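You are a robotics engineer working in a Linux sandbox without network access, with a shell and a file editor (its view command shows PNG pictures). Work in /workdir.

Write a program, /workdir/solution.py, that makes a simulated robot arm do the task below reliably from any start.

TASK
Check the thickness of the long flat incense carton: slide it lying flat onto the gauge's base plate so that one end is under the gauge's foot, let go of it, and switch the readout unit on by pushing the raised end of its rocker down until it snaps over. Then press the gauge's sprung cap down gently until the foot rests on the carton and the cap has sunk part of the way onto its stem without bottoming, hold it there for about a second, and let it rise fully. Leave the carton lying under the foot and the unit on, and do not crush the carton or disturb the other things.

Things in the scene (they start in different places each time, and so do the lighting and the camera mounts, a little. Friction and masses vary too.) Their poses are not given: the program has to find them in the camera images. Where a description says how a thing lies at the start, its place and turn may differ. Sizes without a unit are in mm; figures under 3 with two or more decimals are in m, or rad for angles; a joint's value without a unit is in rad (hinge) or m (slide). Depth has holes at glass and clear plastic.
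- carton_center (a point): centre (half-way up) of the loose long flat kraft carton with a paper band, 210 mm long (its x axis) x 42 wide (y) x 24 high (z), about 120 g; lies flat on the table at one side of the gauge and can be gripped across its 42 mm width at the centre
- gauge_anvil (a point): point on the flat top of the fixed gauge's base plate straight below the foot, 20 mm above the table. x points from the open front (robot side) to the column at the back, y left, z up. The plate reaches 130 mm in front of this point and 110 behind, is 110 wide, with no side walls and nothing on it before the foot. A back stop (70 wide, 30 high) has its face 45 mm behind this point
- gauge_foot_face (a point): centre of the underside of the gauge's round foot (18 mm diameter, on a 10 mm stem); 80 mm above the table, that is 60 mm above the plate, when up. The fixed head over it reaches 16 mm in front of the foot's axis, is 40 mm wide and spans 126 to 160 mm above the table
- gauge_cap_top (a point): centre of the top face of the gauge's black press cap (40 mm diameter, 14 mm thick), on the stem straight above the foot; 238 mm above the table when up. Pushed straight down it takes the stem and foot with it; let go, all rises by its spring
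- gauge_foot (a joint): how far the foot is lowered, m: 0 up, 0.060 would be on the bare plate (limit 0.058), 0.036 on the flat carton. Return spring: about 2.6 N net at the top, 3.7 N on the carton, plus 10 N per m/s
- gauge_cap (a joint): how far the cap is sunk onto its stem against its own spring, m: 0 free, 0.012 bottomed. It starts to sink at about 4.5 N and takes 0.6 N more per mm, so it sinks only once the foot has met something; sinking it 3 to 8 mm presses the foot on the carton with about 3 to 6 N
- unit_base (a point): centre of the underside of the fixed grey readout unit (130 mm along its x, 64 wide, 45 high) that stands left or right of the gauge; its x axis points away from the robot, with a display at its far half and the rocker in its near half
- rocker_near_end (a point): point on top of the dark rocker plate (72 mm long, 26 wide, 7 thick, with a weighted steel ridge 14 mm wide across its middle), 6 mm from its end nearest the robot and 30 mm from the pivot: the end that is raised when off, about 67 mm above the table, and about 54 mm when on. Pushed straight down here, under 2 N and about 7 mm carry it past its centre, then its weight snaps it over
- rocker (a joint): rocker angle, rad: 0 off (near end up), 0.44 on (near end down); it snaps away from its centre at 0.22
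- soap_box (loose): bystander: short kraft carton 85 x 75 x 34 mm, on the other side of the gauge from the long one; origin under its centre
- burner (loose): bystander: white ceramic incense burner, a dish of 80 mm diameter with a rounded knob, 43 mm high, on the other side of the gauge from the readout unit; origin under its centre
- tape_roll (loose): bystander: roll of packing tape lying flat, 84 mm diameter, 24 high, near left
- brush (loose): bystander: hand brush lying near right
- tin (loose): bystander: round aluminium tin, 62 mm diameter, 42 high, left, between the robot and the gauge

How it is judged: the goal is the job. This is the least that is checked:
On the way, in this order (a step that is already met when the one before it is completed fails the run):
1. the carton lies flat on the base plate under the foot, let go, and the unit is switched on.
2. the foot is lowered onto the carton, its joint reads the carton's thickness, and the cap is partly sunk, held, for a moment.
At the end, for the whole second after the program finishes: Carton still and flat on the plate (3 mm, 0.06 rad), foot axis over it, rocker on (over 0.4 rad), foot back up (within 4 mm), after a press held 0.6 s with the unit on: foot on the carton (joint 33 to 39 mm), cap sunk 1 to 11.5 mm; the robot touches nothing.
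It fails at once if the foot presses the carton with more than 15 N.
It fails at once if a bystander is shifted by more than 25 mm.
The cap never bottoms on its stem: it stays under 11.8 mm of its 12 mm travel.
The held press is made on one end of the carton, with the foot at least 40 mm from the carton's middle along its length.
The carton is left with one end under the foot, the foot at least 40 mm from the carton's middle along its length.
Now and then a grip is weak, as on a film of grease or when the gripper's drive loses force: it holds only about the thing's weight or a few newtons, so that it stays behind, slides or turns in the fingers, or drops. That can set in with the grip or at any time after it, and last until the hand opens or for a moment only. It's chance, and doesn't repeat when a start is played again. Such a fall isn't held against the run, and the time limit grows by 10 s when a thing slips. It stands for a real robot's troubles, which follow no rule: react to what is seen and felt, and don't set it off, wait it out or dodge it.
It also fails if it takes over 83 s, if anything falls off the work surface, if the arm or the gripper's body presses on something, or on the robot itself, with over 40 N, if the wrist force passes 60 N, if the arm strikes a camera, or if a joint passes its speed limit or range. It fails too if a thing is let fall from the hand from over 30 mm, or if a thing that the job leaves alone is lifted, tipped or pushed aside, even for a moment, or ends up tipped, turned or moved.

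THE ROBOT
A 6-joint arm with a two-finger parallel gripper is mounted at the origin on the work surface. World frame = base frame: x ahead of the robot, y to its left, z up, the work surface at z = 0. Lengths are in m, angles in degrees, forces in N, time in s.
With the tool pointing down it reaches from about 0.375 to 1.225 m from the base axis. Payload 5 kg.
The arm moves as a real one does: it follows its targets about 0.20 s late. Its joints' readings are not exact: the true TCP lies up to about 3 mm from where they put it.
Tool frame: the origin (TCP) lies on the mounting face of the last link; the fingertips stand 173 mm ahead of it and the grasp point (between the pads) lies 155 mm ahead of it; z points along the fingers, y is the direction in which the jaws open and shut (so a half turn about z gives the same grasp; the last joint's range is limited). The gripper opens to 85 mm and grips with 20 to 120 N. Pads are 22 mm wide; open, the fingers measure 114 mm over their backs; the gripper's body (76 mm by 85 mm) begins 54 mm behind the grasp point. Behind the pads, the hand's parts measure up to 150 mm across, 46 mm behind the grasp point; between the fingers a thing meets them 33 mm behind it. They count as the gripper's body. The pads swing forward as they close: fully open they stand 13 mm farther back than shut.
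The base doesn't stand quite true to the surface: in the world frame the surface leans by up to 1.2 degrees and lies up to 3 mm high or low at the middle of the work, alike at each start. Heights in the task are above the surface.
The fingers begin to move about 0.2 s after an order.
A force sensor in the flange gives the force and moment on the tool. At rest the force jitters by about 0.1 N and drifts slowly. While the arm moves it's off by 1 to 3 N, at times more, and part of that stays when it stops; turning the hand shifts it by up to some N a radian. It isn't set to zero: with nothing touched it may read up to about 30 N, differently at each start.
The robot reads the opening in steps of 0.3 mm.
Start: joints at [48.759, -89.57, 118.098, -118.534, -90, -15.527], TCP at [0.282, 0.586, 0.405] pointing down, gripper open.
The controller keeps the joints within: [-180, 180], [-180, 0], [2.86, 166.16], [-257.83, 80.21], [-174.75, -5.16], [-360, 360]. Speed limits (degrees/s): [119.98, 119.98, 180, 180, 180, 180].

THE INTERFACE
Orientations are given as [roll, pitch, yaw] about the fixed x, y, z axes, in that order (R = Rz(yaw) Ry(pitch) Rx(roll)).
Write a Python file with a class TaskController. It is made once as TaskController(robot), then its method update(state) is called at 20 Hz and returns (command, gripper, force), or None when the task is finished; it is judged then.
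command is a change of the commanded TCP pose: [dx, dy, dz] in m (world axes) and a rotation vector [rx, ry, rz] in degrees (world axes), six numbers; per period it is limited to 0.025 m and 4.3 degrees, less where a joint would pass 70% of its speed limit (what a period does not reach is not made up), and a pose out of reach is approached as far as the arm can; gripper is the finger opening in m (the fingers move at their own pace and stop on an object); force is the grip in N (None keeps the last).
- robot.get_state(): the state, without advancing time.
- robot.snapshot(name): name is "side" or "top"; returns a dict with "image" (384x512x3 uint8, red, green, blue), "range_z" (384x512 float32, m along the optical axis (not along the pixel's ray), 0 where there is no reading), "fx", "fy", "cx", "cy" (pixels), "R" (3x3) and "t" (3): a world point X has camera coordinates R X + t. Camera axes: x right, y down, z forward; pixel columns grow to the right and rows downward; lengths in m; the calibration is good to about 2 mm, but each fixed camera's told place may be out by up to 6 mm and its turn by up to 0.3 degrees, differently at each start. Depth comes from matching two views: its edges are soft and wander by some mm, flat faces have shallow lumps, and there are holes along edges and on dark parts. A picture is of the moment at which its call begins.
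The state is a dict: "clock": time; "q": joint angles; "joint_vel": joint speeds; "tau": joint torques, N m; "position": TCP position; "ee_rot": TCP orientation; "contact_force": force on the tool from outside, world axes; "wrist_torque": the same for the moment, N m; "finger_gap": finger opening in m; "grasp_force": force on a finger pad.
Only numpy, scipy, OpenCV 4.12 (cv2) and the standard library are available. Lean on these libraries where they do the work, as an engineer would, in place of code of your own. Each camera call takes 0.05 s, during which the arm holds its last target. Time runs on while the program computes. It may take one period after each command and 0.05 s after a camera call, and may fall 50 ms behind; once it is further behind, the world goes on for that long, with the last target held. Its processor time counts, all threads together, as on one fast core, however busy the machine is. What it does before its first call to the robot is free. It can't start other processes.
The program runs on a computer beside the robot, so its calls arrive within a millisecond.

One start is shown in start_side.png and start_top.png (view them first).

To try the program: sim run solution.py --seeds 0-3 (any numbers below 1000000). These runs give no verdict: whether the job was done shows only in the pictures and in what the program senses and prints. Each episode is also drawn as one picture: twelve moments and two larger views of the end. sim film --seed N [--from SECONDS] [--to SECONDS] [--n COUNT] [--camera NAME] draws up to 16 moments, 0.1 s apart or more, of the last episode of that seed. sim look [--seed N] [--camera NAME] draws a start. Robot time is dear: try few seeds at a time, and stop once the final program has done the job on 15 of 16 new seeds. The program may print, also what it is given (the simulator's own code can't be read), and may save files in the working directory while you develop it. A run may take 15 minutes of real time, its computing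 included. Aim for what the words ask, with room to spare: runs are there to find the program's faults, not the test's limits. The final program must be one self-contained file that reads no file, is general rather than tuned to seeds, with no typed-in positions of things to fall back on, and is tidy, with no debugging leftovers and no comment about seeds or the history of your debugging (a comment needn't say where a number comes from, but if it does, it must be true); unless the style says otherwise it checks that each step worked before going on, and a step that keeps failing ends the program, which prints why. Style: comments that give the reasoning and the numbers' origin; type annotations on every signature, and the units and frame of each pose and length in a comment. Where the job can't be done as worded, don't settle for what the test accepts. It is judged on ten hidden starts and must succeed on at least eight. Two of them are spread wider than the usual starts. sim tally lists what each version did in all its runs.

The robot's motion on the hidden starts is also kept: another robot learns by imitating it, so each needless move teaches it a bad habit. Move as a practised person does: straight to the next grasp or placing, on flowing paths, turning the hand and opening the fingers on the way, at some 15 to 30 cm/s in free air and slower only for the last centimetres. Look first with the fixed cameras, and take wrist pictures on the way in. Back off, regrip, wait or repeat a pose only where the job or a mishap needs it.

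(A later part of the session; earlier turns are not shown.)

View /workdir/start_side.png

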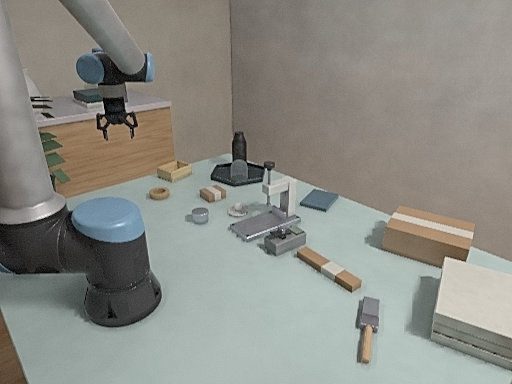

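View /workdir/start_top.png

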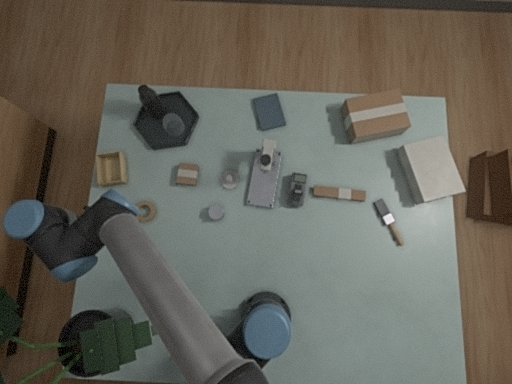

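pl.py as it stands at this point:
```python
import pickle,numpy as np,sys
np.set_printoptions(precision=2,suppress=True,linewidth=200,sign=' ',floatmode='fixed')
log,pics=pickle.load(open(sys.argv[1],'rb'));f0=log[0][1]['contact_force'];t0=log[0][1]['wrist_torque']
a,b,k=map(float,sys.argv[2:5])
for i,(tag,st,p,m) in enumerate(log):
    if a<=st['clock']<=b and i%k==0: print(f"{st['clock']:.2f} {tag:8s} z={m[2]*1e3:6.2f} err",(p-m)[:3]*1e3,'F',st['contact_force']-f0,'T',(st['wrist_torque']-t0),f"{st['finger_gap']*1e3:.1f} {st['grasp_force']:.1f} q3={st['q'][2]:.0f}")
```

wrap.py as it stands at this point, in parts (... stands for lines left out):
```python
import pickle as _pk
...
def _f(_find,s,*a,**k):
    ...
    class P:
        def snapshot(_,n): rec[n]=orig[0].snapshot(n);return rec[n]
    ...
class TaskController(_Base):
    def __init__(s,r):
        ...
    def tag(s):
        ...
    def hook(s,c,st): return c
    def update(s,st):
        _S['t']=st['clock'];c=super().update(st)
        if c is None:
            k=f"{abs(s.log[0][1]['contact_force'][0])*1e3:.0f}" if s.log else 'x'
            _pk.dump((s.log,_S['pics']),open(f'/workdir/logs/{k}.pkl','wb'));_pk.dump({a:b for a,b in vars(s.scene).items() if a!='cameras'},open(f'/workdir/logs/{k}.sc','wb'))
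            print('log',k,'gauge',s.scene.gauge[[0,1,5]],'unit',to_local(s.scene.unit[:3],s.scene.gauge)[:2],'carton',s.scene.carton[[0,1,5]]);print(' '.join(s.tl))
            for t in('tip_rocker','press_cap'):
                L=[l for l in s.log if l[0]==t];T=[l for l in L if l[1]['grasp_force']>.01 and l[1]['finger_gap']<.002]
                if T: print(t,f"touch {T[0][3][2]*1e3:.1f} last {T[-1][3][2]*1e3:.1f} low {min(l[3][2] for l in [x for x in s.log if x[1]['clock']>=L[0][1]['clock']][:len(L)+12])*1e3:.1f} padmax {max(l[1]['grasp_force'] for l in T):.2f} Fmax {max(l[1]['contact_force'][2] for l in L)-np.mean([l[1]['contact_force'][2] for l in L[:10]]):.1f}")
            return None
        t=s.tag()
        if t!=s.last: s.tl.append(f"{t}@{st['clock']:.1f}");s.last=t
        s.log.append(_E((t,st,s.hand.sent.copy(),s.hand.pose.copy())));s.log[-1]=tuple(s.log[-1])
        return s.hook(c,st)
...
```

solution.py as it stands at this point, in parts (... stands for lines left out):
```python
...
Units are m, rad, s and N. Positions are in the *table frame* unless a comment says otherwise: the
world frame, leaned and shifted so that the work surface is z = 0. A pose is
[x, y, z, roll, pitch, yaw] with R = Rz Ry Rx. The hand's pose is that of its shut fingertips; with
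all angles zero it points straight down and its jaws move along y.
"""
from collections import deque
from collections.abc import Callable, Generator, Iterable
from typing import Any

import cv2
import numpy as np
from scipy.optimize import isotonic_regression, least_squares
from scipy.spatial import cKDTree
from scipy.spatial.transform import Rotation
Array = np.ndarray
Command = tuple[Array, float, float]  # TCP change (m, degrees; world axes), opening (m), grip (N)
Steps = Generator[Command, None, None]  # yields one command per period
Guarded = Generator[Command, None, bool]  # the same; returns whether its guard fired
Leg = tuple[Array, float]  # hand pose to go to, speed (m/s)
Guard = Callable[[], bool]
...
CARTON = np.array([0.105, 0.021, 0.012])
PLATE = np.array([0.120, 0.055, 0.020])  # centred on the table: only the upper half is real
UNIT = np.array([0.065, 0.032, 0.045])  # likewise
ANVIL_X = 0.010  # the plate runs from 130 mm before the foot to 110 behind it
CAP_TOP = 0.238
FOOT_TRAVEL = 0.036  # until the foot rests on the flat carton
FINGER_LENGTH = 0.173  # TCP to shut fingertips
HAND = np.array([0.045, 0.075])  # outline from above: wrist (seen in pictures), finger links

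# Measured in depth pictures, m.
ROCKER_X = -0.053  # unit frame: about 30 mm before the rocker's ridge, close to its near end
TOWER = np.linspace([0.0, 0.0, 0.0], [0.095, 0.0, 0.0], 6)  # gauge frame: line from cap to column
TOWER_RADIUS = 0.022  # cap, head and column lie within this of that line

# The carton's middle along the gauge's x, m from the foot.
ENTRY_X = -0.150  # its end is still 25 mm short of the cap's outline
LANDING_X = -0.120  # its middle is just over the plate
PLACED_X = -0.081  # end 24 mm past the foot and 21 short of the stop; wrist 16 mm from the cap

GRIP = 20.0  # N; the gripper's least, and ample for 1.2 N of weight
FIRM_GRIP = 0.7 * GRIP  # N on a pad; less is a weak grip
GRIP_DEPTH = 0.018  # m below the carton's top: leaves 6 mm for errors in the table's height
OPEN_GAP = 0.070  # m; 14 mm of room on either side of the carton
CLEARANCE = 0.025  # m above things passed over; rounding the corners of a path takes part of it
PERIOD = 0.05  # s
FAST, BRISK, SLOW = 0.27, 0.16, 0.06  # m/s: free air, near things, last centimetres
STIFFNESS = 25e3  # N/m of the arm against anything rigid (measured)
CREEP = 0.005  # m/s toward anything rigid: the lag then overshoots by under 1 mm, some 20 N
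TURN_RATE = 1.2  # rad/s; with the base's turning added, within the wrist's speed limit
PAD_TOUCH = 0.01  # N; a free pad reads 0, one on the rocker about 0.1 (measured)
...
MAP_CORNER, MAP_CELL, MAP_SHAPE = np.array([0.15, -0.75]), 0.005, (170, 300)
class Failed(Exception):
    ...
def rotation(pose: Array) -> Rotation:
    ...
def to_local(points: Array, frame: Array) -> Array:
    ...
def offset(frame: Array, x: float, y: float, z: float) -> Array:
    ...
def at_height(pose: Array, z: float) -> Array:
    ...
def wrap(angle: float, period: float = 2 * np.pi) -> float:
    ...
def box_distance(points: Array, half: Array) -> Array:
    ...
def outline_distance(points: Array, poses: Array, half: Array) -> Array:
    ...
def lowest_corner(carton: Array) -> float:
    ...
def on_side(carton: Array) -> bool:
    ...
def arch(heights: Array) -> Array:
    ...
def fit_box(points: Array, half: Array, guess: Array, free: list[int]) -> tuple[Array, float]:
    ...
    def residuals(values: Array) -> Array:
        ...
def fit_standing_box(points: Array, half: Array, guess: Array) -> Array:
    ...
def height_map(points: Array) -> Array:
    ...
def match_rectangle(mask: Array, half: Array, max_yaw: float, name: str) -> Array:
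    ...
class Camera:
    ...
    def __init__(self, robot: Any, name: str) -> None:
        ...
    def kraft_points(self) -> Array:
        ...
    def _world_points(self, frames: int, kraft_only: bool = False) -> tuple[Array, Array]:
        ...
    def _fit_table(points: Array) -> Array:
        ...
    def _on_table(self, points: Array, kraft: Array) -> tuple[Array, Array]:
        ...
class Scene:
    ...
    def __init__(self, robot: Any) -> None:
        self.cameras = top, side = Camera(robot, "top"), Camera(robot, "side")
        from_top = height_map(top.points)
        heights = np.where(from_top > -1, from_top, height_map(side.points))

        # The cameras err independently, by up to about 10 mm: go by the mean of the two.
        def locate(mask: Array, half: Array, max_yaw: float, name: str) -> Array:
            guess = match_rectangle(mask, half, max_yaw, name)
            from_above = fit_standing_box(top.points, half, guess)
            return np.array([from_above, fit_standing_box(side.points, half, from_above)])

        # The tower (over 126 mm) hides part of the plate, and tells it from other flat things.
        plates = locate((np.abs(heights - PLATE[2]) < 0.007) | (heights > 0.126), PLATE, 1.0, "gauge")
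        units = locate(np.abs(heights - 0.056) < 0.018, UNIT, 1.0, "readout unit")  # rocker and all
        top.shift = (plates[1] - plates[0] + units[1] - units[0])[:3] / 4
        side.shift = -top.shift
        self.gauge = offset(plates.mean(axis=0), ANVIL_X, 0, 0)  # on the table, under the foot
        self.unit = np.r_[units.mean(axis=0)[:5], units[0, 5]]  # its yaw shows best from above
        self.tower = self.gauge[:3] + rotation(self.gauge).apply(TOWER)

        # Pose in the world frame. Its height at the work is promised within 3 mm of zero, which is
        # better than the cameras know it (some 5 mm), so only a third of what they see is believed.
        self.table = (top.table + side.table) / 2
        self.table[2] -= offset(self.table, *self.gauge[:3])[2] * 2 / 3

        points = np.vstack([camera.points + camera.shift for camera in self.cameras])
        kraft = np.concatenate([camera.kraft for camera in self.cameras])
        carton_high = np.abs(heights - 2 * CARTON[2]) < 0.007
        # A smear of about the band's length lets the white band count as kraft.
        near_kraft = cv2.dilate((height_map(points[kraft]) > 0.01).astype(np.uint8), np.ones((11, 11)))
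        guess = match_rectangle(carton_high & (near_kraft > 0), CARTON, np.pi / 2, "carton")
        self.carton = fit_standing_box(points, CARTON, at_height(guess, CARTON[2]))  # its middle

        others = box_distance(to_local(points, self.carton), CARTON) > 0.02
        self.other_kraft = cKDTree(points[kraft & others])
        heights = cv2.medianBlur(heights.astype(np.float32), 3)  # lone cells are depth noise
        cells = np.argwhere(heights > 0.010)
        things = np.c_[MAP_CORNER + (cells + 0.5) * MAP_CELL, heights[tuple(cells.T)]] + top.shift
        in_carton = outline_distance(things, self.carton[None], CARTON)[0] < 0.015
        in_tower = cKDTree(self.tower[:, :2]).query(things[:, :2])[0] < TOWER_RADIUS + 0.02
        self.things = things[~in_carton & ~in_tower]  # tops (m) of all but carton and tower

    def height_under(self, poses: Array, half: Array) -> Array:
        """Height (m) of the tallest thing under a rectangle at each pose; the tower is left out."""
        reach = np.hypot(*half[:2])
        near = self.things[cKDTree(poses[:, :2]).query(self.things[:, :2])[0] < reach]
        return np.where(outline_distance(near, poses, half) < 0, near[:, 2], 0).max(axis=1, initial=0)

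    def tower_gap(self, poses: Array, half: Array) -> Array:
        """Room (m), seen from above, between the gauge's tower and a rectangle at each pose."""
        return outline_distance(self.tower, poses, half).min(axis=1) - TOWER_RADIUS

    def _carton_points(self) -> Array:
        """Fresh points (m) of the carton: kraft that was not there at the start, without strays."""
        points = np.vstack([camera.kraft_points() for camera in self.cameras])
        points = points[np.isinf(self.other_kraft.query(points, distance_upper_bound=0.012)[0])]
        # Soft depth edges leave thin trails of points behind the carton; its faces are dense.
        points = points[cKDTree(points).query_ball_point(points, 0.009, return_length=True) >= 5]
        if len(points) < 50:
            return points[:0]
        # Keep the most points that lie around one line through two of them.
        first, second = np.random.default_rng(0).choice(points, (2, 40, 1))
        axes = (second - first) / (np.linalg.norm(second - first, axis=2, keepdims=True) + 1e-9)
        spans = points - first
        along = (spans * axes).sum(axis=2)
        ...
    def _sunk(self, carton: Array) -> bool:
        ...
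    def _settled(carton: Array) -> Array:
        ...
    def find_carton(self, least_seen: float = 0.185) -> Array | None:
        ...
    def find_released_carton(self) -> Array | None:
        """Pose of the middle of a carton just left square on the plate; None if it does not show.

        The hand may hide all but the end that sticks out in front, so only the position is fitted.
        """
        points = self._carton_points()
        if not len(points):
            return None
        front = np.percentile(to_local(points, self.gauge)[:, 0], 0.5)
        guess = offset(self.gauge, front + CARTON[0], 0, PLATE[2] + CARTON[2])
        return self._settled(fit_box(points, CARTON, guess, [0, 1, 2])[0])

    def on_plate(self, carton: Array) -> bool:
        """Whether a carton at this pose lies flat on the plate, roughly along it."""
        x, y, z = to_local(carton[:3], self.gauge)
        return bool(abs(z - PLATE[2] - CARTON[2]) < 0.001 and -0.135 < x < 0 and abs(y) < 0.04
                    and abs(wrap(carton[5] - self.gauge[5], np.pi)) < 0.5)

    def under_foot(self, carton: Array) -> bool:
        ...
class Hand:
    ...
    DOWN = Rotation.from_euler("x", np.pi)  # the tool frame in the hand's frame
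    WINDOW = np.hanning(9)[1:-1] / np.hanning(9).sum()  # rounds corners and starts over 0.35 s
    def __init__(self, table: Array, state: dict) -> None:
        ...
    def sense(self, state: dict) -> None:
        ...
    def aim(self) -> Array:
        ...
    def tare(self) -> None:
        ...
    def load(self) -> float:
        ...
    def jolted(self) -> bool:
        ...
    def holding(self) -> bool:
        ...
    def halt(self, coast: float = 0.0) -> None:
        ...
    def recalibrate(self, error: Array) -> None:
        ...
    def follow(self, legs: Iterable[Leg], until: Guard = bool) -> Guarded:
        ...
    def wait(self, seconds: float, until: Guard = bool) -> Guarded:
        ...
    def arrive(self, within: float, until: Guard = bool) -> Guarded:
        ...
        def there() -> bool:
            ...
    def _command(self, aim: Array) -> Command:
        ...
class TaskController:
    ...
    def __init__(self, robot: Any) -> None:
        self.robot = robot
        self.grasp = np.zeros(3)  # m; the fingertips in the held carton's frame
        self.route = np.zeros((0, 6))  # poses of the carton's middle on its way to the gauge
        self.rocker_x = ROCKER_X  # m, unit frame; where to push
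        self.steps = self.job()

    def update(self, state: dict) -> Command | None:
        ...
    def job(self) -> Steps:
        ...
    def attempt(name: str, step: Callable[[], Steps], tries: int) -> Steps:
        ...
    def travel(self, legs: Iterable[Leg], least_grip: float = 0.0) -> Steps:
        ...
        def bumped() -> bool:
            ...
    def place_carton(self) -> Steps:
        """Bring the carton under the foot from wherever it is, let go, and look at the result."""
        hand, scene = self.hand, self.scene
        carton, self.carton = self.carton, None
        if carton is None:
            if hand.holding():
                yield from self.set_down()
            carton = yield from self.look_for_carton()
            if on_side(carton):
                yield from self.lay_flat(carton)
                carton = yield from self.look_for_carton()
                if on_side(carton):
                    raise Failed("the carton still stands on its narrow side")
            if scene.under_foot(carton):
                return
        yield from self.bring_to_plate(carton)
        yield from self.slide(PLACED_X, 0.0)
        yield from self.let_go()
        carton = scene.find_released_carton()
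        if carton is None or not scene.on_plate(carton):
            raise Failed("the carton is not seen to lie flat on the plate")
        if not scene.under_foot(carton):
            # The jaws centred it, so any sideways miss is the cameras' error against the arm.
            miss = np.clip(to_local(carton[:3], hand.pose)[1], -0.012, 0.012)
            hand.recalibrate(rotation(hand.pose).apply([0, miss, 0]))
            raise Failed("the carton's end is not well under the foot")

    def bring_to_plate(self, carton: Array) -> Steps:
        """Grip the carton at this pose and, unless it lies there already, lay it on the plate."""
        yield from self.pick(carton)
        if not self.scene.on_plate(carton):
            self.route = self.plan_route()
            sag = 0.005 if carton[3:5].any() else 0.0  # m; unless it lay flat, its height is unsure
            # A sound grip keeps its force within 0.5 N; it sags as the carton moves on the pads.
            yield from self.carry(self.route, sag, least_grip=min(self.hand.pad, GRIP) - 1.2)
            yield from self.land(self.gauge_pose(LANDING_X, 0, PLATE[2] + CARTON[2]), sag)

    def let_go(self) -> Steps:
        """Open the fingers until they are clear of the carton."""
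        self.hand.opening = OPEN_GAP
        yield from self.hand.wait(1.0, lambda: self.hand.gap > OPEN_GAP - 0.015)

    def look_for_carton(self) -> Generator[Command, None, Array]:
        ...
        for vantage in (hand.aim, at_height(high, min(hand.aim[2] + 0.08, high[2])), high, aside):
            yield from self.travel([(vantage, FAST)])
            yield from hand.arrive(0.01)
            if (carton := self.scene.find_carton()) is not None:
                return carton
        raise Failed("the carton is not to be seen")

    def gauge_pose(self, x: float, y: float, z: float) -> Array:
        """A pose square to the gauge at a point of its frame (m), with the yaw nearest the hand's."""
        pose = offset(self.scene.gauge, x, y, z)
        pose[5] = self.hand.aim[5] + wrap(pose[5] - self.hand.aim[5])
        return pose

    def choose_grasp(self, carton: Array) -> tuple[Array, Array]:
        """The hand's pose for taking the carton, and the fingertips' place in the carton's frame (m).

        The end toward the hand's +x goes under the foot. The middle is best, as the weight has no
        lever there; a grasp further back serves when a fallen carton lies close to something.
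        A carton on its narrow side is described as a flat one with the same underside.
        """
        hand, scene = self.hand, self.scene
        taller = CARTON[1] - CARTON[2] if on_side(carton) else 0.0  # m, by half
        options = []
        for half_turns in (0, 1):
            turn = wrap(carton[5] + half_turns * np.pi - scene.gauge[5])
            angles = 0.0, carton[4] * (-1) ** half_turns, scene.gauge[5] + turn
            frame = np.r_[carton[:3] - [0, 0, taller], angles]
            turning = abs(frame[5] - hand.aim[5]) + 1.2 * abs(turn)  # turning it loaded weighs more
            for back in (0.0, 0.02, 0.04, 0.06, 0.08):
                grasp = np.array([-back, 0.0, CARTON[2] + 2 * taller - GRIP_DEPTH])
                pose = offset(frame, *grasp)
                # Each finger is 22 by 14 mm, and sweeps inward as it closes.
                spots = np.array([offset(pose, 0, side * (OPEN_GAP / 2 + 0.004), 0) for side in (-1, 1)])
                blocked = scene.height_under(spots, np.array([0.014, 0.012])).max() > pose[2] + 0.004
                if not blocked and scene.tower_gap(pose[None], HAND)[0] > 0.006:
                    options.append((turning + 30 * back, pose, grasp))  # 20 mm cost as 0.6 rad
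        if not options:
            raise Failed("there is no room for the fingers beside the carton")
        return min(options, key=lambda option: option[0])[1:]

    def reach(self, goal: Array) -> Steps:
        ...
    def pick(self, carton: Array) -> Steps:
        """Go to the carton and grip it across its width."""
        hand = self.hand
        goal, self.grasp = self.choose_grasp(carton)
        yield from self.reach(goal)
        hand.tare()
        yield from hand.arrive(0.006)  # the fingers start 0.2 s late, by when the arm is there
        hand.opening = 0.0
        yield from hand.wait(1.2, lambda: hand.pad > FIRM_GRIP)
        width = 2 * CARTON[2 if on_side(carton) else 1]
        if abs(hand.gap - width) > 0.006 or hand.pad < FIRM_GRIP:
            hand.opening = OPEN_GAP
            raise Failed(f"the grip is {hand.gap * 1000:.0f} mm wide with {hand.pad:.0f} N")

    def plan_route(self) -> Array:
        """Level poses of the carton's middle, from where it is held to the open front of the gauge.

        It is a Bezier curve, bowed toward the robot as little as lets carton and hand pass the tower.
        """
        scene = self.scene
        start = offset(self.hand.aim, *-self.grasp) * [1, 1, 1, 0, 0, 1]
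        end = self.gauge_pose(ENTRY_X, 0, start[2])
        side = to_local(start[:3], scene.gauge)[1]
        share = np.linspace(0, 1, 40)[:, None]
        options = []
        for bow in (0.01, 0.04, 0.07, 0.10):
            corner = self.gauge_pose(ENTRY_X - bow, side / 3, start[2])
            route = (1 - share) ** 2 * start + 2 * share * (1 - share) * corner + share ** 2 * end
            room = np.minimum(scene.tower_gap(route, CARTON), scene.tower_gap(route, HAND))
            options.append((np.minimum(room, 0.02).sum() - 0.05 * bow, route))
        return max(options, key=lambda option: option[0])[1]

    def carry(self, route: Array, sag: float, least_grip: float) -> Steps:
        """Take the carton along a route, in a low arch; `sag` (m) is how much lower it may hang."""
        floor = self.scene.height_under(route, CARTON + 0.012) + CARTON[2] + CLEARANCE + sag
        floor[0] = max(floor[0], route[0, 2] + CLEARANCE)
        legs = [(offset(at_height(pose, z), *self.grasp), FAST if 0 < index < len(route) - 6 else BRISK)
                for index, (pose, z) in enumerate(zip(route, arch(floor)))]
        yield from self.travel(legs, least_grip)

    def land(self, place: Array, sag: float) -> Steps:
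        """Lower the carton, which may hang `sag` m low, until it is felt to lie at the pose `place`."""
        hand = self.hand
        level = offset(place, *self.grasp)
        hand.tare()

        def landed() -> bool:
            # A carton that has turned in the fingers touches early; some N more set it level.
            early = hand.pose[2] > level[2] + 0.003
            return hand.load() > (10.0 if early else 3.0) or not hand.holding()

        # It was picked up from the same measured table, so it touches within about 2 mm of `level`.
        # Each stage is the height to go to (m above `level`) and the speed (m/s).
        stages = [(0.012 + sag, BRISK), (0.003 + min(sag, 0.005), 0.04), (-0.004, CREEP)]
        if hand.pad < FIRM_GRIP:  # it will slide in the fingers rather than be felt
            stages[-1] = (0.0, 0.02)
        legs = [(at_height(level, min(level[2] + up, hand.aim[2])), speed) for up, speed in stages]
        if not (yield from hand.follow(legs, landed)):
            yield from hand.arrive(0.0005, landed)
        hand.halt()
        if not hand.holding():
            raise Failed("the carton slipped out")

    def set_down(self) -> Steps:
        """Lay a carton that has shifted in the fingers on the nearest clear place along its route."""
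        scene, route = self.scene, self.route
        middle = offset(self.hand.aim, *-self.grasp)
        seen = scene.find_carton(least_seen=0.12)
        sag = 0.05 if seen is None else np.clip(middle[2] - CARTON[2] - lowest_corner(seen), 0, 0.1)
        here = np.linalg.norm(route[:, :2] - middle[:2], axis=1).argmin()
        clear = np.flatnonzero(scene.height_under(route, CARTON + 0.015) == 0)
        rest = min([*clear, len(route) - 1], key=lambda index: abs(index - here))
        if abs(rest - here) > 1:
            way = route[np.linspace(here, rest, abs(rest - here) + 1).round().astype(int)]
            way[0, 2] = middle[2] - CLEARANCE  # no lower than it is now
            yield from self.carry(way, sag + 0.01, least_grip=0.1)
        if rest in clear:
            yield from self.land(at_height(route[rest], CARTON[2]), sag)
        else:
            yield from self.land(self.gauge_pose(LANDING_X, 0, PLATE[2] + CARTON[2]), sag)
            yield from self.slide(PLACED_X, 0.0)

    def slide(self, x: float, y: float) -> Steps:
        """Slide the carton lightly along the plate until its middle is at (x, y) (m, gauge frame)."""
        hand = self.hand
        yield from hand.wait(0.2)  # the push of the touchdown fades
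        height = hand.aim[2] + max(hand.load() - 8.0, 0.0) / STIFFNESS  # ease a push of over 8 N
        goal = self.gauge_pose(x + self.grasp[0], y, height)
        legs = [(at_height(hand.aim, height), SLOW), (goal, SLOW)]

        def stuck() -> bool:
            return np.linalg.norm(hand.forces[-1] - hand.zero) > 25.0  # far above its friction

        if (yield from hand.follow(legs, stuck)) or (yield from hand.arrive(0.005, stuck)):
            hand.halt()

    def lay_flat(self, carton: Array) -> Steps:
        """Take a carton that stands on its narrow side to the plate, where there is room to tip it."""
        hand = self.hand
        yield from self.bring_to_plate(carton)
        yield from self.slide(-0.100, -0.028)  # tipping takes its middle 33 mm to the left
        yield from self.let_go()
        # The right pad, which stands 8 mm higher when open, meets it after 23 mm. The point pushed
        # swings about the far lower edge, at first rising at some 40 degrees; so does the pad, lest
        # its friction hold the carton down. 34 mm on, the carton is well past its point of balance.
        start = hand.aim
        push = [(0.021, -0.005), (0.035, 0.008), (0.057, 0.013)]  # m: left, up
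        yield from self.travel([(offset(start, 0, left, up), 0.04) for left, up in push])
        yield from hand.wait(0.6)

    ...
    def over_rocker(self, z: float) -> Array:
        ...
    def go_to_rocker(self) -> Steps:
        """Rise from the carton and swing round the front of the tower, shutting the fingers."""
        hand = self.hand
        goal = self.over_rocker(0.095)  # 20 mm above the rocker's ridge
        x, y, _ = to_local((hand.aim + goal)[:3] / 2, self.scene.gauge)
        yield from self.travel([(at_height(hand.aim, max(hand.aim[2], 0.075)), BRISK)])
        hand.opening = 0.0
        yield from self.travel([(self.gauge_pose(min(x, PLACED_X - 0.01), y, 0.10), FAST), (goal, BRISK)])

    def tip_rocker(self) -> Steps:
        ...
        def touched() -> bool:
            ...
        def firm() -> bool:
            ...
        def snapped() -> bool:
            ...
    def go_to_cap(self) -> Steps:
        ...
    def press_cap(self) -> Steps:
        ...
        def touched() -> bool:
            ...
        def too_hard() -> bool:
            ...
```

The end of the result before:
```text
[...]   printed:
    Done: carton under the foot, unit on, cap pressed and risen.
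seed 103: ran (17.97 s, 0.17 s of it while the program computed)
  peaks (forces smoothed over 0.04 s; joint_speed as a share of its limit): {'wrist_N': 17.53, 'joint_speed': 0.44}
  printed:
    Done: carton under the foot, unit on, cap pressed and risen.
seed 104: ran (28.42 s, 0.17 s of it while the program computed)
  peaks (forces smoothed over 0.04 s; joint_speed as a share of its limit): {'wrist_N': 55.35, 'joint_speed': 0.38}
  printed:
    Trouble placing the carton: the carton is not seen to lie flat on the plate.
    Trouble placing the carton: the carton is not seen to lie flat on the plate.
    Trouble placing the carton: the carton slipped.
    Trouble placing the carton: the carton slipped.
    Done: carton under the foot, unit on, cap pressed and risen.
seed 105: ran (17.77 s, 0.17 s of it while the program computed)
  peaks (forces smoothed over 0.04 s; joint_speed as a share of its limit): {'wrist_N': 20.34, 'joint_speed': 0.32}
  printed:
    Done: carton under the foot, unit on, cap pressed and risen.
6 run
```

```bash
cd /workdir; sim film --seed 100 --from 4 --to 10 --n 16; sim film --seed 104 --from 5 --to 19 --n 16
```

```text
picture: /workdir/pics/part_2_100.png
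picture: /workdir/pics/part_3_104.png
```

View /workdir/pics/part_2_100.png

View /workdir/pics/part_3_104.png

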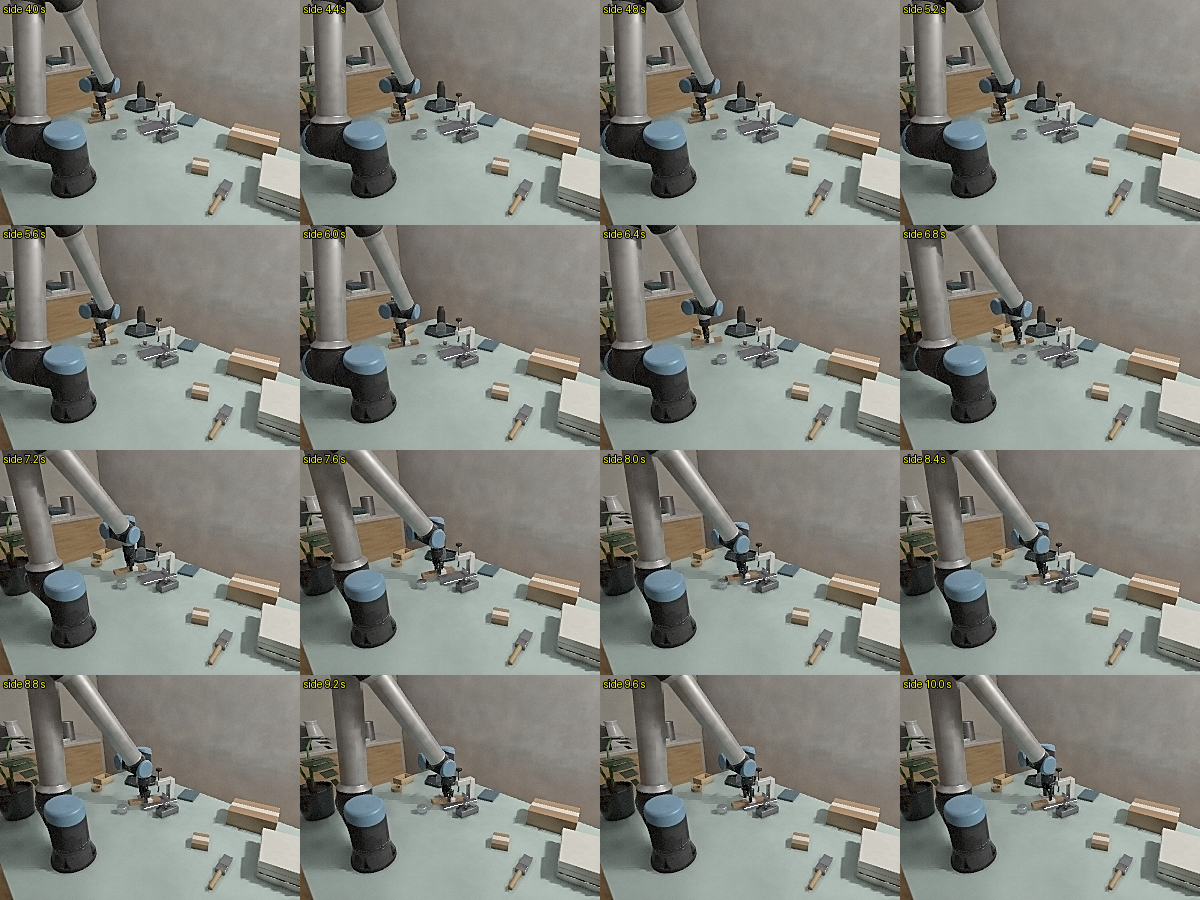

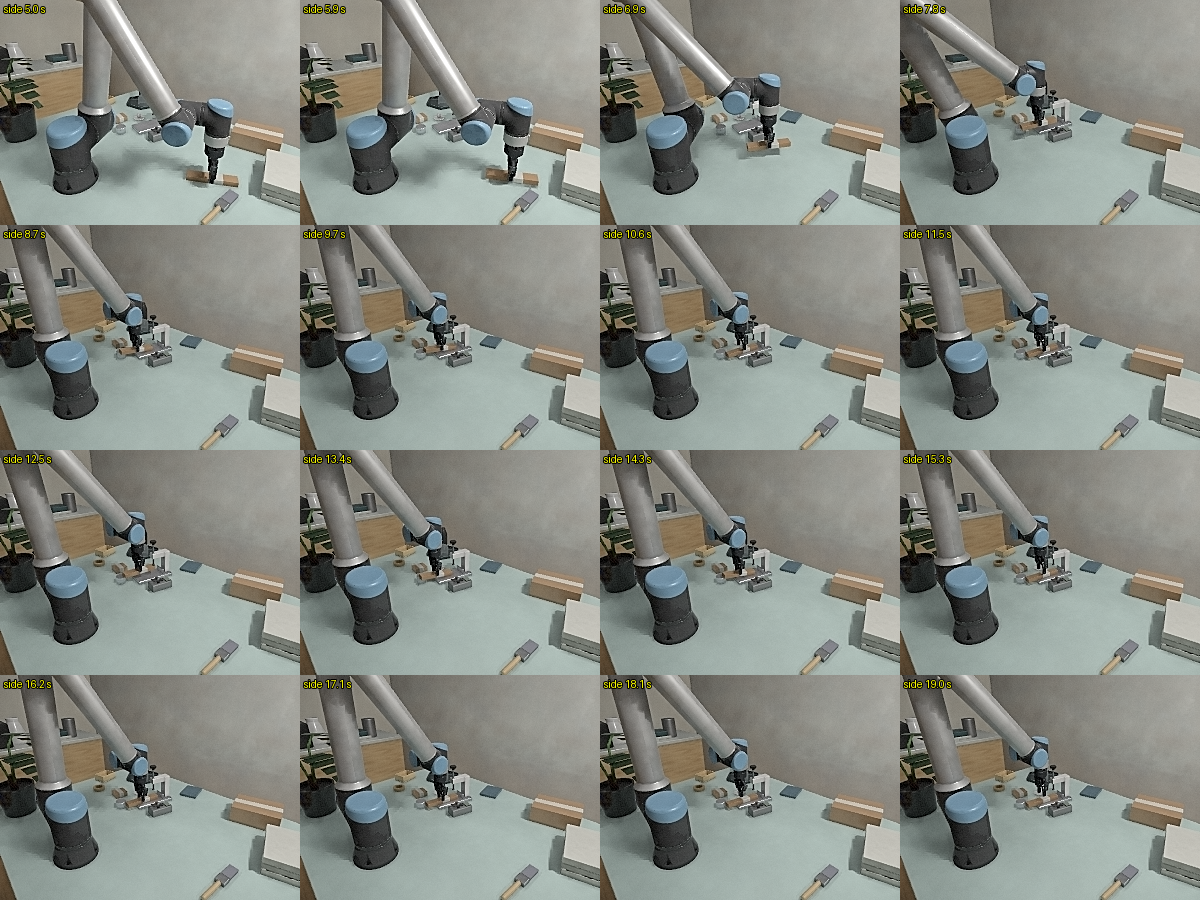

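```bash
cd /workdir; cat solution.py wrap.py > dev.py; sim run dev.py --seeds 104 | grep -v drawn;  sim run dev.py --seeds 100 | grep -v drawn
```

```text
seed 104: stopped at 17.17 s: the force at the wrist passed 60 N (17.17 s, 0.17 s of it while the program computed)
  peaks (forces smoothed over 0.04 s; joint_speed as a share of its limit): {'wrist_N': 61.66, 'joint_speed': 0.38}
  printed:
      10.17 look [-87.282  -4.004  42.566   0.      0.      0.   ]
    Trouble placing the carton: the carton is not seen to lie flat on the plate.
      10.32 look [-86.489  -7.849  40.136   0.493   0.002   0.039]
      14.37 look [-84.963  -3.823  41.594   0.      0.      0.   ]
    Trouble placing the carton: the carton is not seen to lie flat on the plate.
      14.52 look [-84.283  -6.61   39.67    0.407  -0.001   0.031]
1 run
seed 100: ran (16.91 s, 0.21 s of it while the program computed)
  peaks (forces smoothed over 0.04 s; joint_speed as a share of its limit): {'wrist_N': 49.1, 'joint_speed': 0.3}
  printed:
      6.71 look [-85.074  -6.582  32.      0.      0.      0.   ]
    Done: carton under the foot, unit on, cap pressed and risen.
    log 13926 gauge [ 0.619  0.093 -0.275] unit [-0.022 -0.144] carton [ 0.421  0.455 -0.314]
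    reach@0.0 pick@2.3 carry@3.0 land@4.5 slide@5.2 let_go@6.4 go_to_rocker@6.7 tip_rocker@7.8 go_to_cap@9.4 press_cap@10.8
    tip_rocker touch 68.5 last 61.6 low 59.9 padmax 0.22 Fmax 0.7
    press_cap touch 238.2 last 235.4 low 197.8 padmax 3.68 Fmax 7.4
1 run
```

```bash
cd /workdir; python3 pl.py logs/13926.pkl 2.5 3.5 1 | cut -c1-130; python3 pl.py logs/13926.pkl 4.7 6.8 1 | cut -c1-130; sim look --seed 104 --camera top; sim look --seed 100 --camera top; ls -t pics | head -4
```

```text
2.51 pick     z= 12.07 err [ 0.06  0.00 -6.07] F [-4.69  2.40  0.33] T [ 0.02 -0.04  0.10] 70.1 0.0 q3=131
2.56 pick     z=  9.99 err [ 0.03  0.04 -3.99] F [-4.84  3.36  0.37] T [ 0.04 -0.04  0.09] 70.1 0.0 q3=131
2.61 pick     z=  8.47 err [ 0.09  0.04 -2.47] F [-5.18  2.66  0.37] T [ 0.03 -0.02  0.09] 70.1 0.0 q3=131
2.66 pick     z=  7.42 err [ 0.09  0.09 -1.42] F [-4.99  2.38  0.57] T [ 0.01 -0.03  0.08] 70.1 0.0 q3=131
2.71 pick     z=  6.82 err [ 0.04  0.05 -0.82] F [-4.73  2.52  0.82] T [ 0.03 -0.05  0.08] 70.1 0.0 q3=131
2.76 pick     z=  6.48 err [ 0.07  0.01 -0.48] F [-5.21  2.40  0.90] T [ 0.04 -0.03  0.07] 70.1 0.0 q3=131
2.81 pick     z=  6.26 err [ 0.02  0.03 -0.26] F [-4.89  2.95  0.60] T [ 0.04 -0.02  0.10] 64.4 0.0 q3=131
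2.86 pick     z=  6.12 err [ 0.02  0.02 -0.12] F [-4.88  2.70  0.84] T [ 0.03 -0.05  0.08] 57.0 0.0 q3=131
2.91 pick     z=  6.10 err [-0.03 -0.04 -0.10] F [-4.58  3.34  1.43] T [ 0.19 -0.09  0.10] 49.5 0.2 q3=131
2.96 pick     z=  6.13 err [-0.07 -0.08 -0.13] F [-5.91  2.29  4.82] T [-0.23  0.21  0.14] 41.8 3.2 q3=131
3.01 carry    z=  6.25 err [-0.22 -0.15  0.04] F [-6.62  1.74  6.43] T [-0.25  0.36  0.13] 41.5 19.9 q3=131
3.06 carry    z=  6.26 err [-0.20 -0.14  1.34] F [-6.35  1.68  6.44] T [-0.22  0.42  0.12] 41.5 20.0 q3=131
3.11 carry    z=  6.28 err [-0.21 -0.14  4.36] F [-5.54  2.38  4.93] T [-0.07  0.19  0.14] 41.5 19.8 q3=131
3.16 carry    z=  6.35 err [-0.04 -0.52  9.12] F [-4.84  2.90  0.13] T [ 0.03 -0.04  0.09] 41.5 20.3 q3=131
3.21 carry    z=  6.75 err [ 0.82 -2.35 14.52] F [-4.85  2.79 -0.51] T [ 0.03 -0.02  0.08] 41.5 20.3 q3=131
3.26 carry    z=  8.06 err [ 2.30 -6.85 18.65] F [-4.33  3.17 -1.06] T [ 0.05 -0.02  0.10] 41.5 20.3 q3=131
3.31 carry    z= 10.52 err [  4.71 -14.41  20.32] F [-4.21  3.67 -2.18] T [ 0.09 -0.03  0.09] 41.5 20.3 q3=131
3.36 carry    z= 14.14 err [  7.61 -24.15  19.42] F [-4.34  4.68 -1.80] T [ 0.14 -0.01  0.08] 41.5 20.3 q3=131
3.41 carry    z= 18.50 err [ 10.48 -34.37  16.92] F [-4.70  4.35 -0.41] T [ 0.21 -0.00  0.09] 41.5 20.3 q3=131
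3.46 carry    z= 22.89 err [ 12.84 -43.33  14.12] F [-4.55  4.09 -0.62] T [ 0.25  0.03  0.10] 41.5 20.3 q3=131
4.71 land     z= 71.93 err [ 11.42 -21.64 -16.17] F [-4.43  1.48 -0.24] T [-0.09  0.03  0.10] 41.5 20.3 q3=141
4.76 land     z= 70.18 err [ 15.00 -16.52 -20.42] F [-5.13  2.79  1.03] T [-0.10  0.05  0.10] 41.5 20.3 q3=141
4.81 land     z= 67.22 err [ 16.94 -12.60 -22.89] F [-5.07  2.50  1.26] T [-0.07  0.06  0.09] 41.5 20.3 q3=141
4.86 land     z= 63.32 err [ 16.81  -9.59 -23.48] F [-4.43  2.37  1.28] T [-0.06  0.02  0.10] 41.5 20.3 q3=141
4.91 land     z= 58.62 err [ 14.98  -7.19 -22.24] F [-4.39  2.49  0.44] T [-0.03 -0.02  0.11] 41.5 20.3 q3=141
4.96 land     z= 53.67 err [ 11.94  -5.14 -19.86] F [-4.82  2.68 -0.57] T [-0.02 -0.05  0.08] 41.5 20.3 q3=141
5.01 land     z= 48.74 err [  8.69  -3.51 -16.86] F [-5.18  2.87 -0.71] T [-0.01 -0.08  0.09] 41.5 20.3 q3=141
5.06 land     z= 44.25 err [  5.82  -2.24 -13.84] F [-5.00  1.92  1.47] T [-0.02  0.37  0.16] 41.5 20.4 q3=141
5.11 land     z= 40.45 err [  3.65  -1.39 -11.09] F [-5.23  2.19  1.52] T [ 0.05  0.31  0.12] 41.5 20.5 q3=141
5.16 land     z= 37.26 err [ 2.21 -0.82 -8.55] F [-4.24  2.45  3.13] T [ 0.09  0.30  0.14] 41.5 20.5 q3=141
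5.21 slide    z= 35.51 err [ 0.00  0.00  0.00] F [-13.18   0.14  50.35] T [-0.72  2.52  0.04] 41.5 26.1 q3=141
5.26 slide    z= 34.43 err [-1.68  0.26  1.09] F [-12.39   6.36  50.13] T [ 0.65  2.10  0.19] 41.5 26.7 q3=141
5.31 slide    z= 33.67 err [-2.27  0.40  1.84] F [-9.98  1.97 46.21] T [-0.29  1.28  0.07] 41.5 27.3 q3=141
5.36 slide    z= 34.03 err [-2.12  0.36  1.48] F [-1.98  2.11 13.94] T [-0.20 -0.93  0.14] 41.5 23.6 q3=141
5.41 slide    z= 34.38 err [-1.22  0.19  1.13] F [-4.16  2.50  3.65] T [ 0.02 -0.34  0.11] 41.5 22.6 q3=141
5.46 slide    z= 34.58 err [ 0.01 -0.03  0.93] F [-4.02  2.26 -0.02] T [-0.01 -0.23  0.10] 41.5 22.2 q3=141
5.51 slide    z= 34.87 err [ 1.42 -0.41  0.64] F [-4.47  2.44 -0.19] T [-0.01 -0.16  0.11] 41.5 22.1 q3=141
5.56 slide    z= 35.07 err [ 3.35 -0.96  0.44] F [-4.79  2.44 -0.33] T [ 0.03 -0.08  0.10] 41.5 22.1 q3=141
5.61 slide    z= 35.23 err [ 5.59 -1.59  0.28] F [-4.93  2.25 -0.59] T [ 0.05  0.00  0.10] 41.5 22.0 q3=141
5.66 slide    z= 35.26 err [ 8.01 -2.25  0.26] F [-4.74  2.52 -0.79] T [ 0.06 -0.00  0.11] 41.5 22.0 q3=141
5.71 slide    z= 35.35 err [ 9.94 -2.88  0.16] F [-4.67  2.56 -0.64] T [ 0.06  0.01  0.08] 41.5 22.0 q3=141
5.76 slide    z= 35.35 err [11.44 -3.28  0.17] F [-4.98  2.58 -0.75] T [ 0.05 -0.00  0.10] 41.5 22.0 q3=141
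5.81 slide    z= 35.42 err [12.37 -3.59  0.10] F [-4.93  2.65 -0.31] T [ 0.04  0.01  0.09] 41.5 22.0 q3=141
5.86 slide    z= 35.40 err [13.02 -3.76  0.11] F [-4.60  2.41 -0.58] T [ 0.04 -0.01  0.09] 41.5 22.0 q3=140
5.91 slide    z= 35.48 err [13.32 -3.88  0.04] F [-3.59  2.74 -1.09] T [ 0.05 -0.05  0.10] 41.5 22.0 q3=140
5.96 slide    z= 35.45 err [13.58 -3.97  0.07] F [-4.31  2.92 -0.00] T [ 0.02 -0.04  0.09] 41.5 22.0 q3=140
6.01 slide    z= 35.46 err [13.69 -3.98  0.06] F [-4.69  2.10  0.06] T [ 0.04 -0.05  0.09] 41.5 22.0 q3=140
6.06 slide    z= 35.44 err [13.66 -3.99  0.07] F [-4.08  2.32  0.63] T [ 0.03 -0.02  0.09] 41.5 22.0 q3=139
6.11 slide    z= 35.47 err [13.24 -3.81  0.04] F [-4.38  1.92  0.37] T [ 0.05 -0.03  0.09] 41.5 22.0 q3=139
6.16 slide    z= 35.45 err [12.19 -3.52  0.06] F [-5.06  2.49 -0.21] T [ 0.05 -0.03  0.08] 41.5 22.0 q3=139
6.21 slide    z= 35.44 err [10.48 -3.04  0.08] F [-4.58  3.32  0.10] T [ 0.05 -0.06  0.08] 41.5 22.0 q3=138
6.26 slide    z= 35.50 err [ 8.19 -2.40  0.02] F [-4.62  2.47 -0.09] T [ 0.02 -0.06  0.09] 41.5 22.0 q3=138
6.31 slide    z= 35.49 err [ 5.87 -1.72  0.02] F [-4.42  2.61  0.51] T [ 0.03 -0.07  0.07] 41.5 22.0 q3=138
6.36 let_go   z= 35.49 err [ 3.93 -1.15  0.02] F [-4.13  2.47 -0.32] T [ 0.02 -0.10  0.09] 41.5 22.0 q3=138
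6.41 let_go   z= 35.47 err [ 2.48 -0.71  0.04] F [-4.52  2.45 -0.37] T [ 0.03 -0.10  0.08] 41.5 22.0 q3=138
6.46 let_go   z= 35.47 err [ 1.54 -0.44  0.04] F [-4.68  3.05 -0.78] T [ 0.04 -0.06  0.09] 41.5 22.0 q3=138
6.51 let_go   z= 35.50 err [ 0.90 -0.27  0.01] F [-4.44  2.91  0.17] T [ 0.03 -0.07  0.09] 41.5 22.0 q3=137
6.56 let_go   z= 35.46 err [ 0.55 -0.17  0.06] F [-4.63  2.47  0.22] T [ 0.04 -0.07  0.09] 41.5 22.0 q3=137
6.61 let_go   z= 35.47 err [ 0.34 -0.09  0.04] F [-4.46  2.51  1.40] T [ 0.03 -0.04  0.08] 47.5 0.0 q3=137
6.66 let_go   z= 35.48 err [ 0.19 -0.06  0.04] F [-4.34  2.88  0.91] T [ 0.05 -0.06  0.10] 54.6 0.0 q3=137
6.71 go_to_rocker z= 35.47 err [ 0.13 -0.01  0.33] F [-4.59  2.52  1.08] T [ 0.03 -0.05  0.11] 62.0 0.0 q3=137
picture: /workdir/pics/look_1.png
picture: /workdir/pics/look_2.png
look_2.png
look_1.png
film_43_100.png
film_42_104.png
```

View /workdir/pics/look_1.png

```bash
cd /workdir; python3 - <<'E'
import pickle,numpy as np,cv2,solution as S
log,pics=pickle.load(open('logs/13926.pkl','rb'));sc=pickle.load(open('logs/13926.sc','rb'))
L=S.to_local(sc['things'],sc['gauge']);im=np.zeros((600,900,3),'u1')
px=lambda x,y:(int(600+x*2000),int(300-y*2000))
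for x,y,z in L: cv2.circle(im,px(x,y),4,tuple(map(int,cv2.applyColorMap(np.uint8([[min(z/.08,1)*255]]),cv2.COLORMAP_TURBO)[0,0])),-1)
for x in(-.15,-.12,-.081): cv2.rectangle(im,px(x-.105,.021),px(x+.105,-.021),(255,255,255))
b=cv2.imread('pics/film_42_104.png')[675:]
a=cv2.resize(b[150:330,780:1020],(800,600),interpolation=cv2.INTER_CUBIC)
cv2.imwrite('a.png',np.hstack([im,a]))
E
```

View /workdir/a.png

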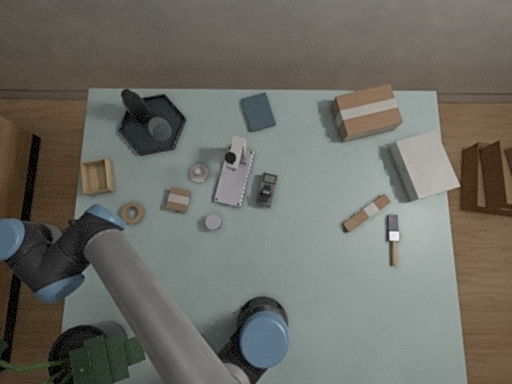

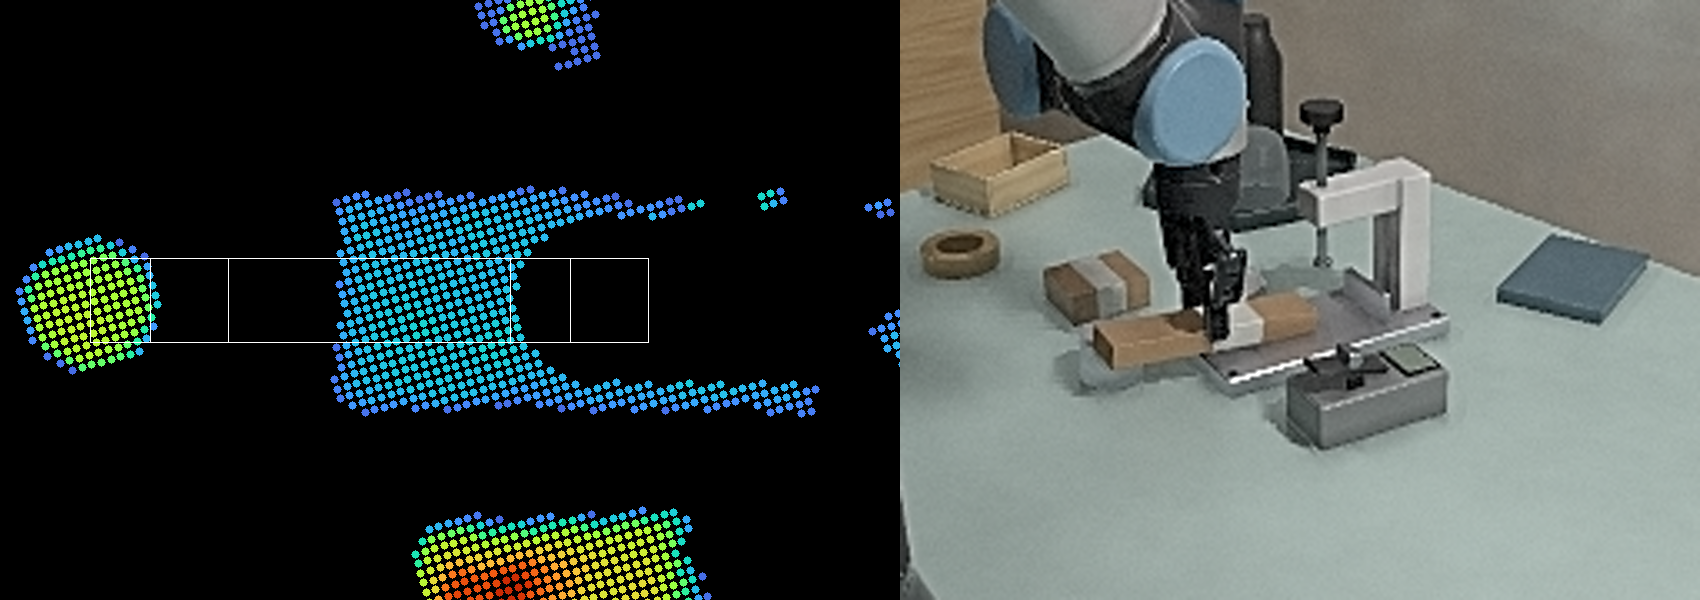

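```bash
cd /workdir; python3 - <<'E'
s=open('solution.py').read()
def rep(a,b):
    global s
    assert s.count(a)==1,(s.count(a),a)
    s=s.replace(a,b)
def between(a,b,new):
    global s
    i=s.index(a);j=s.index(b,i);s=s[:i]+new+s[j:]
rep("from typing import Any","from itertools import product\nfrom typing import Any")
rep("# The carton's middle along the gauge's x, m from the foot.","# The carton's middle along its lane, m from the foot.")
rep('''  # tops (m) of all but carton and tower
''','''  # tops (m) of all but carton and tower
        self.entry, self.landing, self.placed = self._plan_lane()

    def _plan_lane(self) -> list[Array]:
        """Poses of the carton's middle, at plate level: before the gauge, landed, and under the foot.

        The carton always points at the foot. Its tail sticks out over the table, where something
        taller than the plate may stand, so it comes in, and stays, only as askew as that demands.
        """
        def on_lane(x: float, angle: float) -> Array:
            return offset(self.gauge + [0, 0, 0, 0, 0, angle], x, 0, PLATE[2] + CARTON[2])

        plate = offset(self.gauge, -ANVIL_X, 0, 0)
        from_plate = outline_distance(self.things, plate[None], PLATE)[0]
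        around = self.things[(from_plate > 0.01) & (from_plate < 0.17) & (self.things[:, 2] > 0.012)]
        options = []
        # Up to 0.4 rad, the middle stays over the plate.
        for coming, staying in product(np.linspace(-0.4, 0.4, 9), repeat=2):
            poses = [on_lane(ENTRY_X, coming), on_lane(LANDING_X, coming), on_lane(PLACED_X, staying)]
            swept = np.vstack([poses[0], np.linspace(poses[1], poses[2], 4)])
            # 18 mm of room covers the cameras' error and the rounding of the path.
            room = outline_distance(around, swept, CARTON).min(axis=1, initial=0.018).mean()
            options.append((room - 0.001 * (abs(coming) + abs(staying) + abs(coming - staying) / 2), poses))
        return max(options, key=lambda option: option[0])[1]
''')
rep("just left square on the plate;","just left under the foot;")
rep('''        front = np.percentile(to_local(points, self.gauge)[:, 0], 0.5)
        guess = offset(self.gauge, front + CARTON[0], 0, PLATE[2] + CARTON[2])
''','''        front = np.percentile(to_local(points, self.placed)[:, 0], 0.5)
        guess = offset(self.placed, front + CARTON[0], 0, 0)
''')
rep("and abs(y) < 0.04\n","and abs(y) < 0.045\n")
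rep("self.gauge[5], np.pi)) < 0.5)","self.gauge[5], np.pi)) < 0.6)")
rep("        yield from self.slide(PLACED_X, 0.0)\n        yield from self.let_go()","        yield from self.slide(scene.placed)\n        yield from self.let_go()")
between("            # A sound grip keeps its force","    def let_go(",'''            yield from self.carry(self.route, sag)
            yield from self.land(self.scene.landing, sag)

''')
between("    def gauge_pose(","    def choose_grasp(",'''    def unwound(self, pose: Array) -> Array:
        """The same pose, with its yaw within half a turn of the hand's."""
        return np.r_[pose[:5], self.hand.aim[5] + wrap(pose[5] - self.hand.aim[5])]

    def gauge_pose(self, x: float, y: float, z: float) -> Array:
        """The hand's pose square to the gauge at a point of the gauge's frame (m)."""
        return self.unwound(offset(self.scene.gauge, x, y, z))

''')
rep("turn = wrap(carton[5] + half_turns * np.pi - scene.gauge[5])","turn = wrap(carton[5] + half_turns * np.pi - scene.entry[5])")
rep("(-1) ** half_turns, scene.gauge[5] + turn","(-1) ** half_turns, scene.entry[5] + turn")
rep('''with {hand.pad:.0f} N")
''','''with {hand.pad:.0f} N")
        # A sound grip keeps its force within about 0.5 N; it sags as the carton moves on the pads.
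        self.least_grip = min(hand.pad, GRIP) - 1.2
''')
rep("        self.route = np.zeros((0, 6))","        self.least_grip = 0.0  # N on a pad; less means that the held carton is slipping\n        self.route = np.zeros((0, 6))")
rep('''        end = self.gauge_pose(ENTRY_X, 0, start[2])
        side = to_local(start[:3], scene.gauge)[1]
''','''        end = at_height(self.unwound(scene.entry), start[2])
        side = to_local(start[:3], end)[1]
''')
rep("corner = self.gauge_pose(ENTRY_X - bow, side / 3, start[2])","corner = offset(end, -bow, side / 3, 0)")
rep("def carry(self, route: Array, sag: float, least_grip: float)","def carry(self, route: Array, sag: float)")
rep("        yield from self.travel(legs, least_grip)","        yield from self.travel(legs, self.least_grip)")
between("    def land(","    def set_down(",'''    def land(self, place: Array, sag: float) -> Steps:
        """Lower the carton, which may hang `sag` m low, until it is felt to lie at the pose `place`."""
        hand = self.hand
        level = offset(self.unwound(place), *self.grasp)
        hand.tare()

        def landed() -> bool:
            # A carton that has turned in the fingers touches early; some N more set it level.
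            early = hand.pose[2] > level[2] + 0.003
            return hand.load() > (10.0 if early else 3.0) or hand.pad < self.least_grip

        # It was picked up from the same measured table, so it touches within about 2 mm of `level`,
        # unless it has slid down the pads: by 15 mm at most, or it would have dropped out.
        # Each stage is the height to go to (m above `level`) and the speed (m/s).
        stages = [(0.012 + sag, BRISK), (0.003 + min(sag, 0.015), 0.04),
                  (-0.004, 1.6 * CREEP if sag else CREEP)]
        legs = [(at_height(level, min(level[2] + up, hand.aim[2])), speed) for up, speed in stages]
        if not (yield from hand.follow(legs, landed)):
            yield from hand.arrive(0.0005, landed)
        hand.halt()
        if hand.pad < self.least_grip:
            yield from hand.wait(0.4)
            raise Failed("the carton slipped")

''')
rep('''        sag = 0.05 if seen is None else np.clip(middle[2] - CARTON[2] - lowest_corner(seen), 0, 0.1)
''','''        sag = 0.05 if seen is None else np.clip(middle[2] - CARTON[2] - lowest_corner(seen), 0.015, 0.1)
        self.least_grip = 0.1  # from here on, only its loss is news
''')
rep("self.carry(way, sag + 0.01, least_grip=0.1)","self.carry(way, sag)")
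rep('''            yield from self.land(self.gauge_pose(LANDING_X, 0, PLATE[2] + CARTON[2]), sag)
            yield from self.slide(PLACED_X, 0.0)
''','''            yield from self.land(scene.landing, sag)
            yield from self.slide(scene.placed)
''')
rep('''    def slide(self, x: float, y: float) -> Steps:
        """Slide the carton lightly along the plate until its middle is at (x, y) (m, gauge frame)."""''','''    def slide(self, place: Array) -> Steps:
        """Slide the carton, bearing lightly on the plate, until its middle is at the pose `place`."""''')
rep("goal = self.gauge_pose(x + self.grasp[0], y, height)","goal = at_height(offset(self.unwound(place), *self.grasp), height)")
rep("self.slide(-0.100, -0.028)  # tipping takes its middle 33 mm to the left","self.slide(offset(self.scene.placed, 0, -0.025, 0))  # tipping takes it back left")
rep("        yield from self.travel([(self.gauge_pose(min(x, PLACED_X - 0.01), y, 0.10), FAST), (goal, BRISK)])","        via = self.gauge_pose(min(x, PLACED_X - 0.01), y, 0.10)\n        yield from self.travel([(via, FAST), (goal, BRISK)])")
open('solution.py','w').write(s)
w=open('wrap.py').read().replace("print('log',k,","print('log',k,'lane',np.array([s.scene.entry[5],s.scene.placed[5]])-s.scene.gauge[5],")
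open('wrap.py','w').write(w)
E
awk 'length>105{print FILENAME": "FNR" "length}' solution.py; cat solution.py wrap.py > dev.py; sim run dev.py --seeds 104 | grep -v drawn;  sim run dev.py --seeds 100 | grep -v drawn
```

```text
solution.py: 294 108
seed 104: ran (20.62 s, 0.22 s of it while the program computed)
  peaks (forces smoothed over 0.04 s; joint_speed as a share of its limit): {'wrist_N': 14.07, 'joint_speed': 0.38}
  printed:
      10.52 look [-82.662 -13.759  32.      0.      0.      0.2  ]
    Done: carton under the foot, unit on, cap pressed and risen.
    log 2295 lane [0.2 0.2] gauge [ 0.568  0.117 -0.221] unit [-0.04  -0.141] carton [ 0.41  -0.409 -0.955]
    reach@0.0 pick@4.8 carry@5.6 land@7.9 slide@9.0 let_go@10.2 go_to_rocker@10.5 tip_rocker@11.6 go_to_cap@13.1 press_cap@14.5
    tip_rocker touch 69.4 last 62.5 low 60.8 padmax 0.13 Fmax 0.9
    press_cap touch 238.3 last 239.5 low 197.8 padmax 3.81 Fmax 7.2
1 run
seed 100: ran (22.27 s, 0.23 s of it while the program computed)
  peaks (forces smoothed over 0.04 s; joint_speed as a share of its limit): {'wrist_N': 17.0, 'joint_speed': 0.3}
  printed:
    Trouble placing the carton: the carton slipped.
      3.83 look [-280.306  273.863   22.472    0.066   -0.014    0.06 ]
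      6.72 look [-291.239  284.995   12.       0.       0.      -0.055]
      11.97 look [-77.672   1.126  32.      0.      0.     -0.1  ]
    Done: carton under the foot, unit on, cap pressed and risen.
    log 13926 lane [-0.3 -0.1] gauge [ 0.619  0.093 -0.275] unit [-0.022 -0.144] carton [ 0.421  0.455 -0.314]
    reach@0.0 pick@2.3 carry@3.0 land@3.8 let_go@6.3 look_for_carton@6.7 reach@6.7 pick@7.0 carry@7.7 land@9.0 slide@10.4 let_go@11.6 go_to_rocker@12.0 tip_rocker@13.2 go_to_cap@14.7 press_cap@16.1
    tip_rocker touch 68.6 last 61.6 low 59.9 padmax 0.22 Fmax 0.8
    press_cap touch 238.2 last 235.4 low 197.7 padmax 3.69 Fmax 7.3
1 run
```

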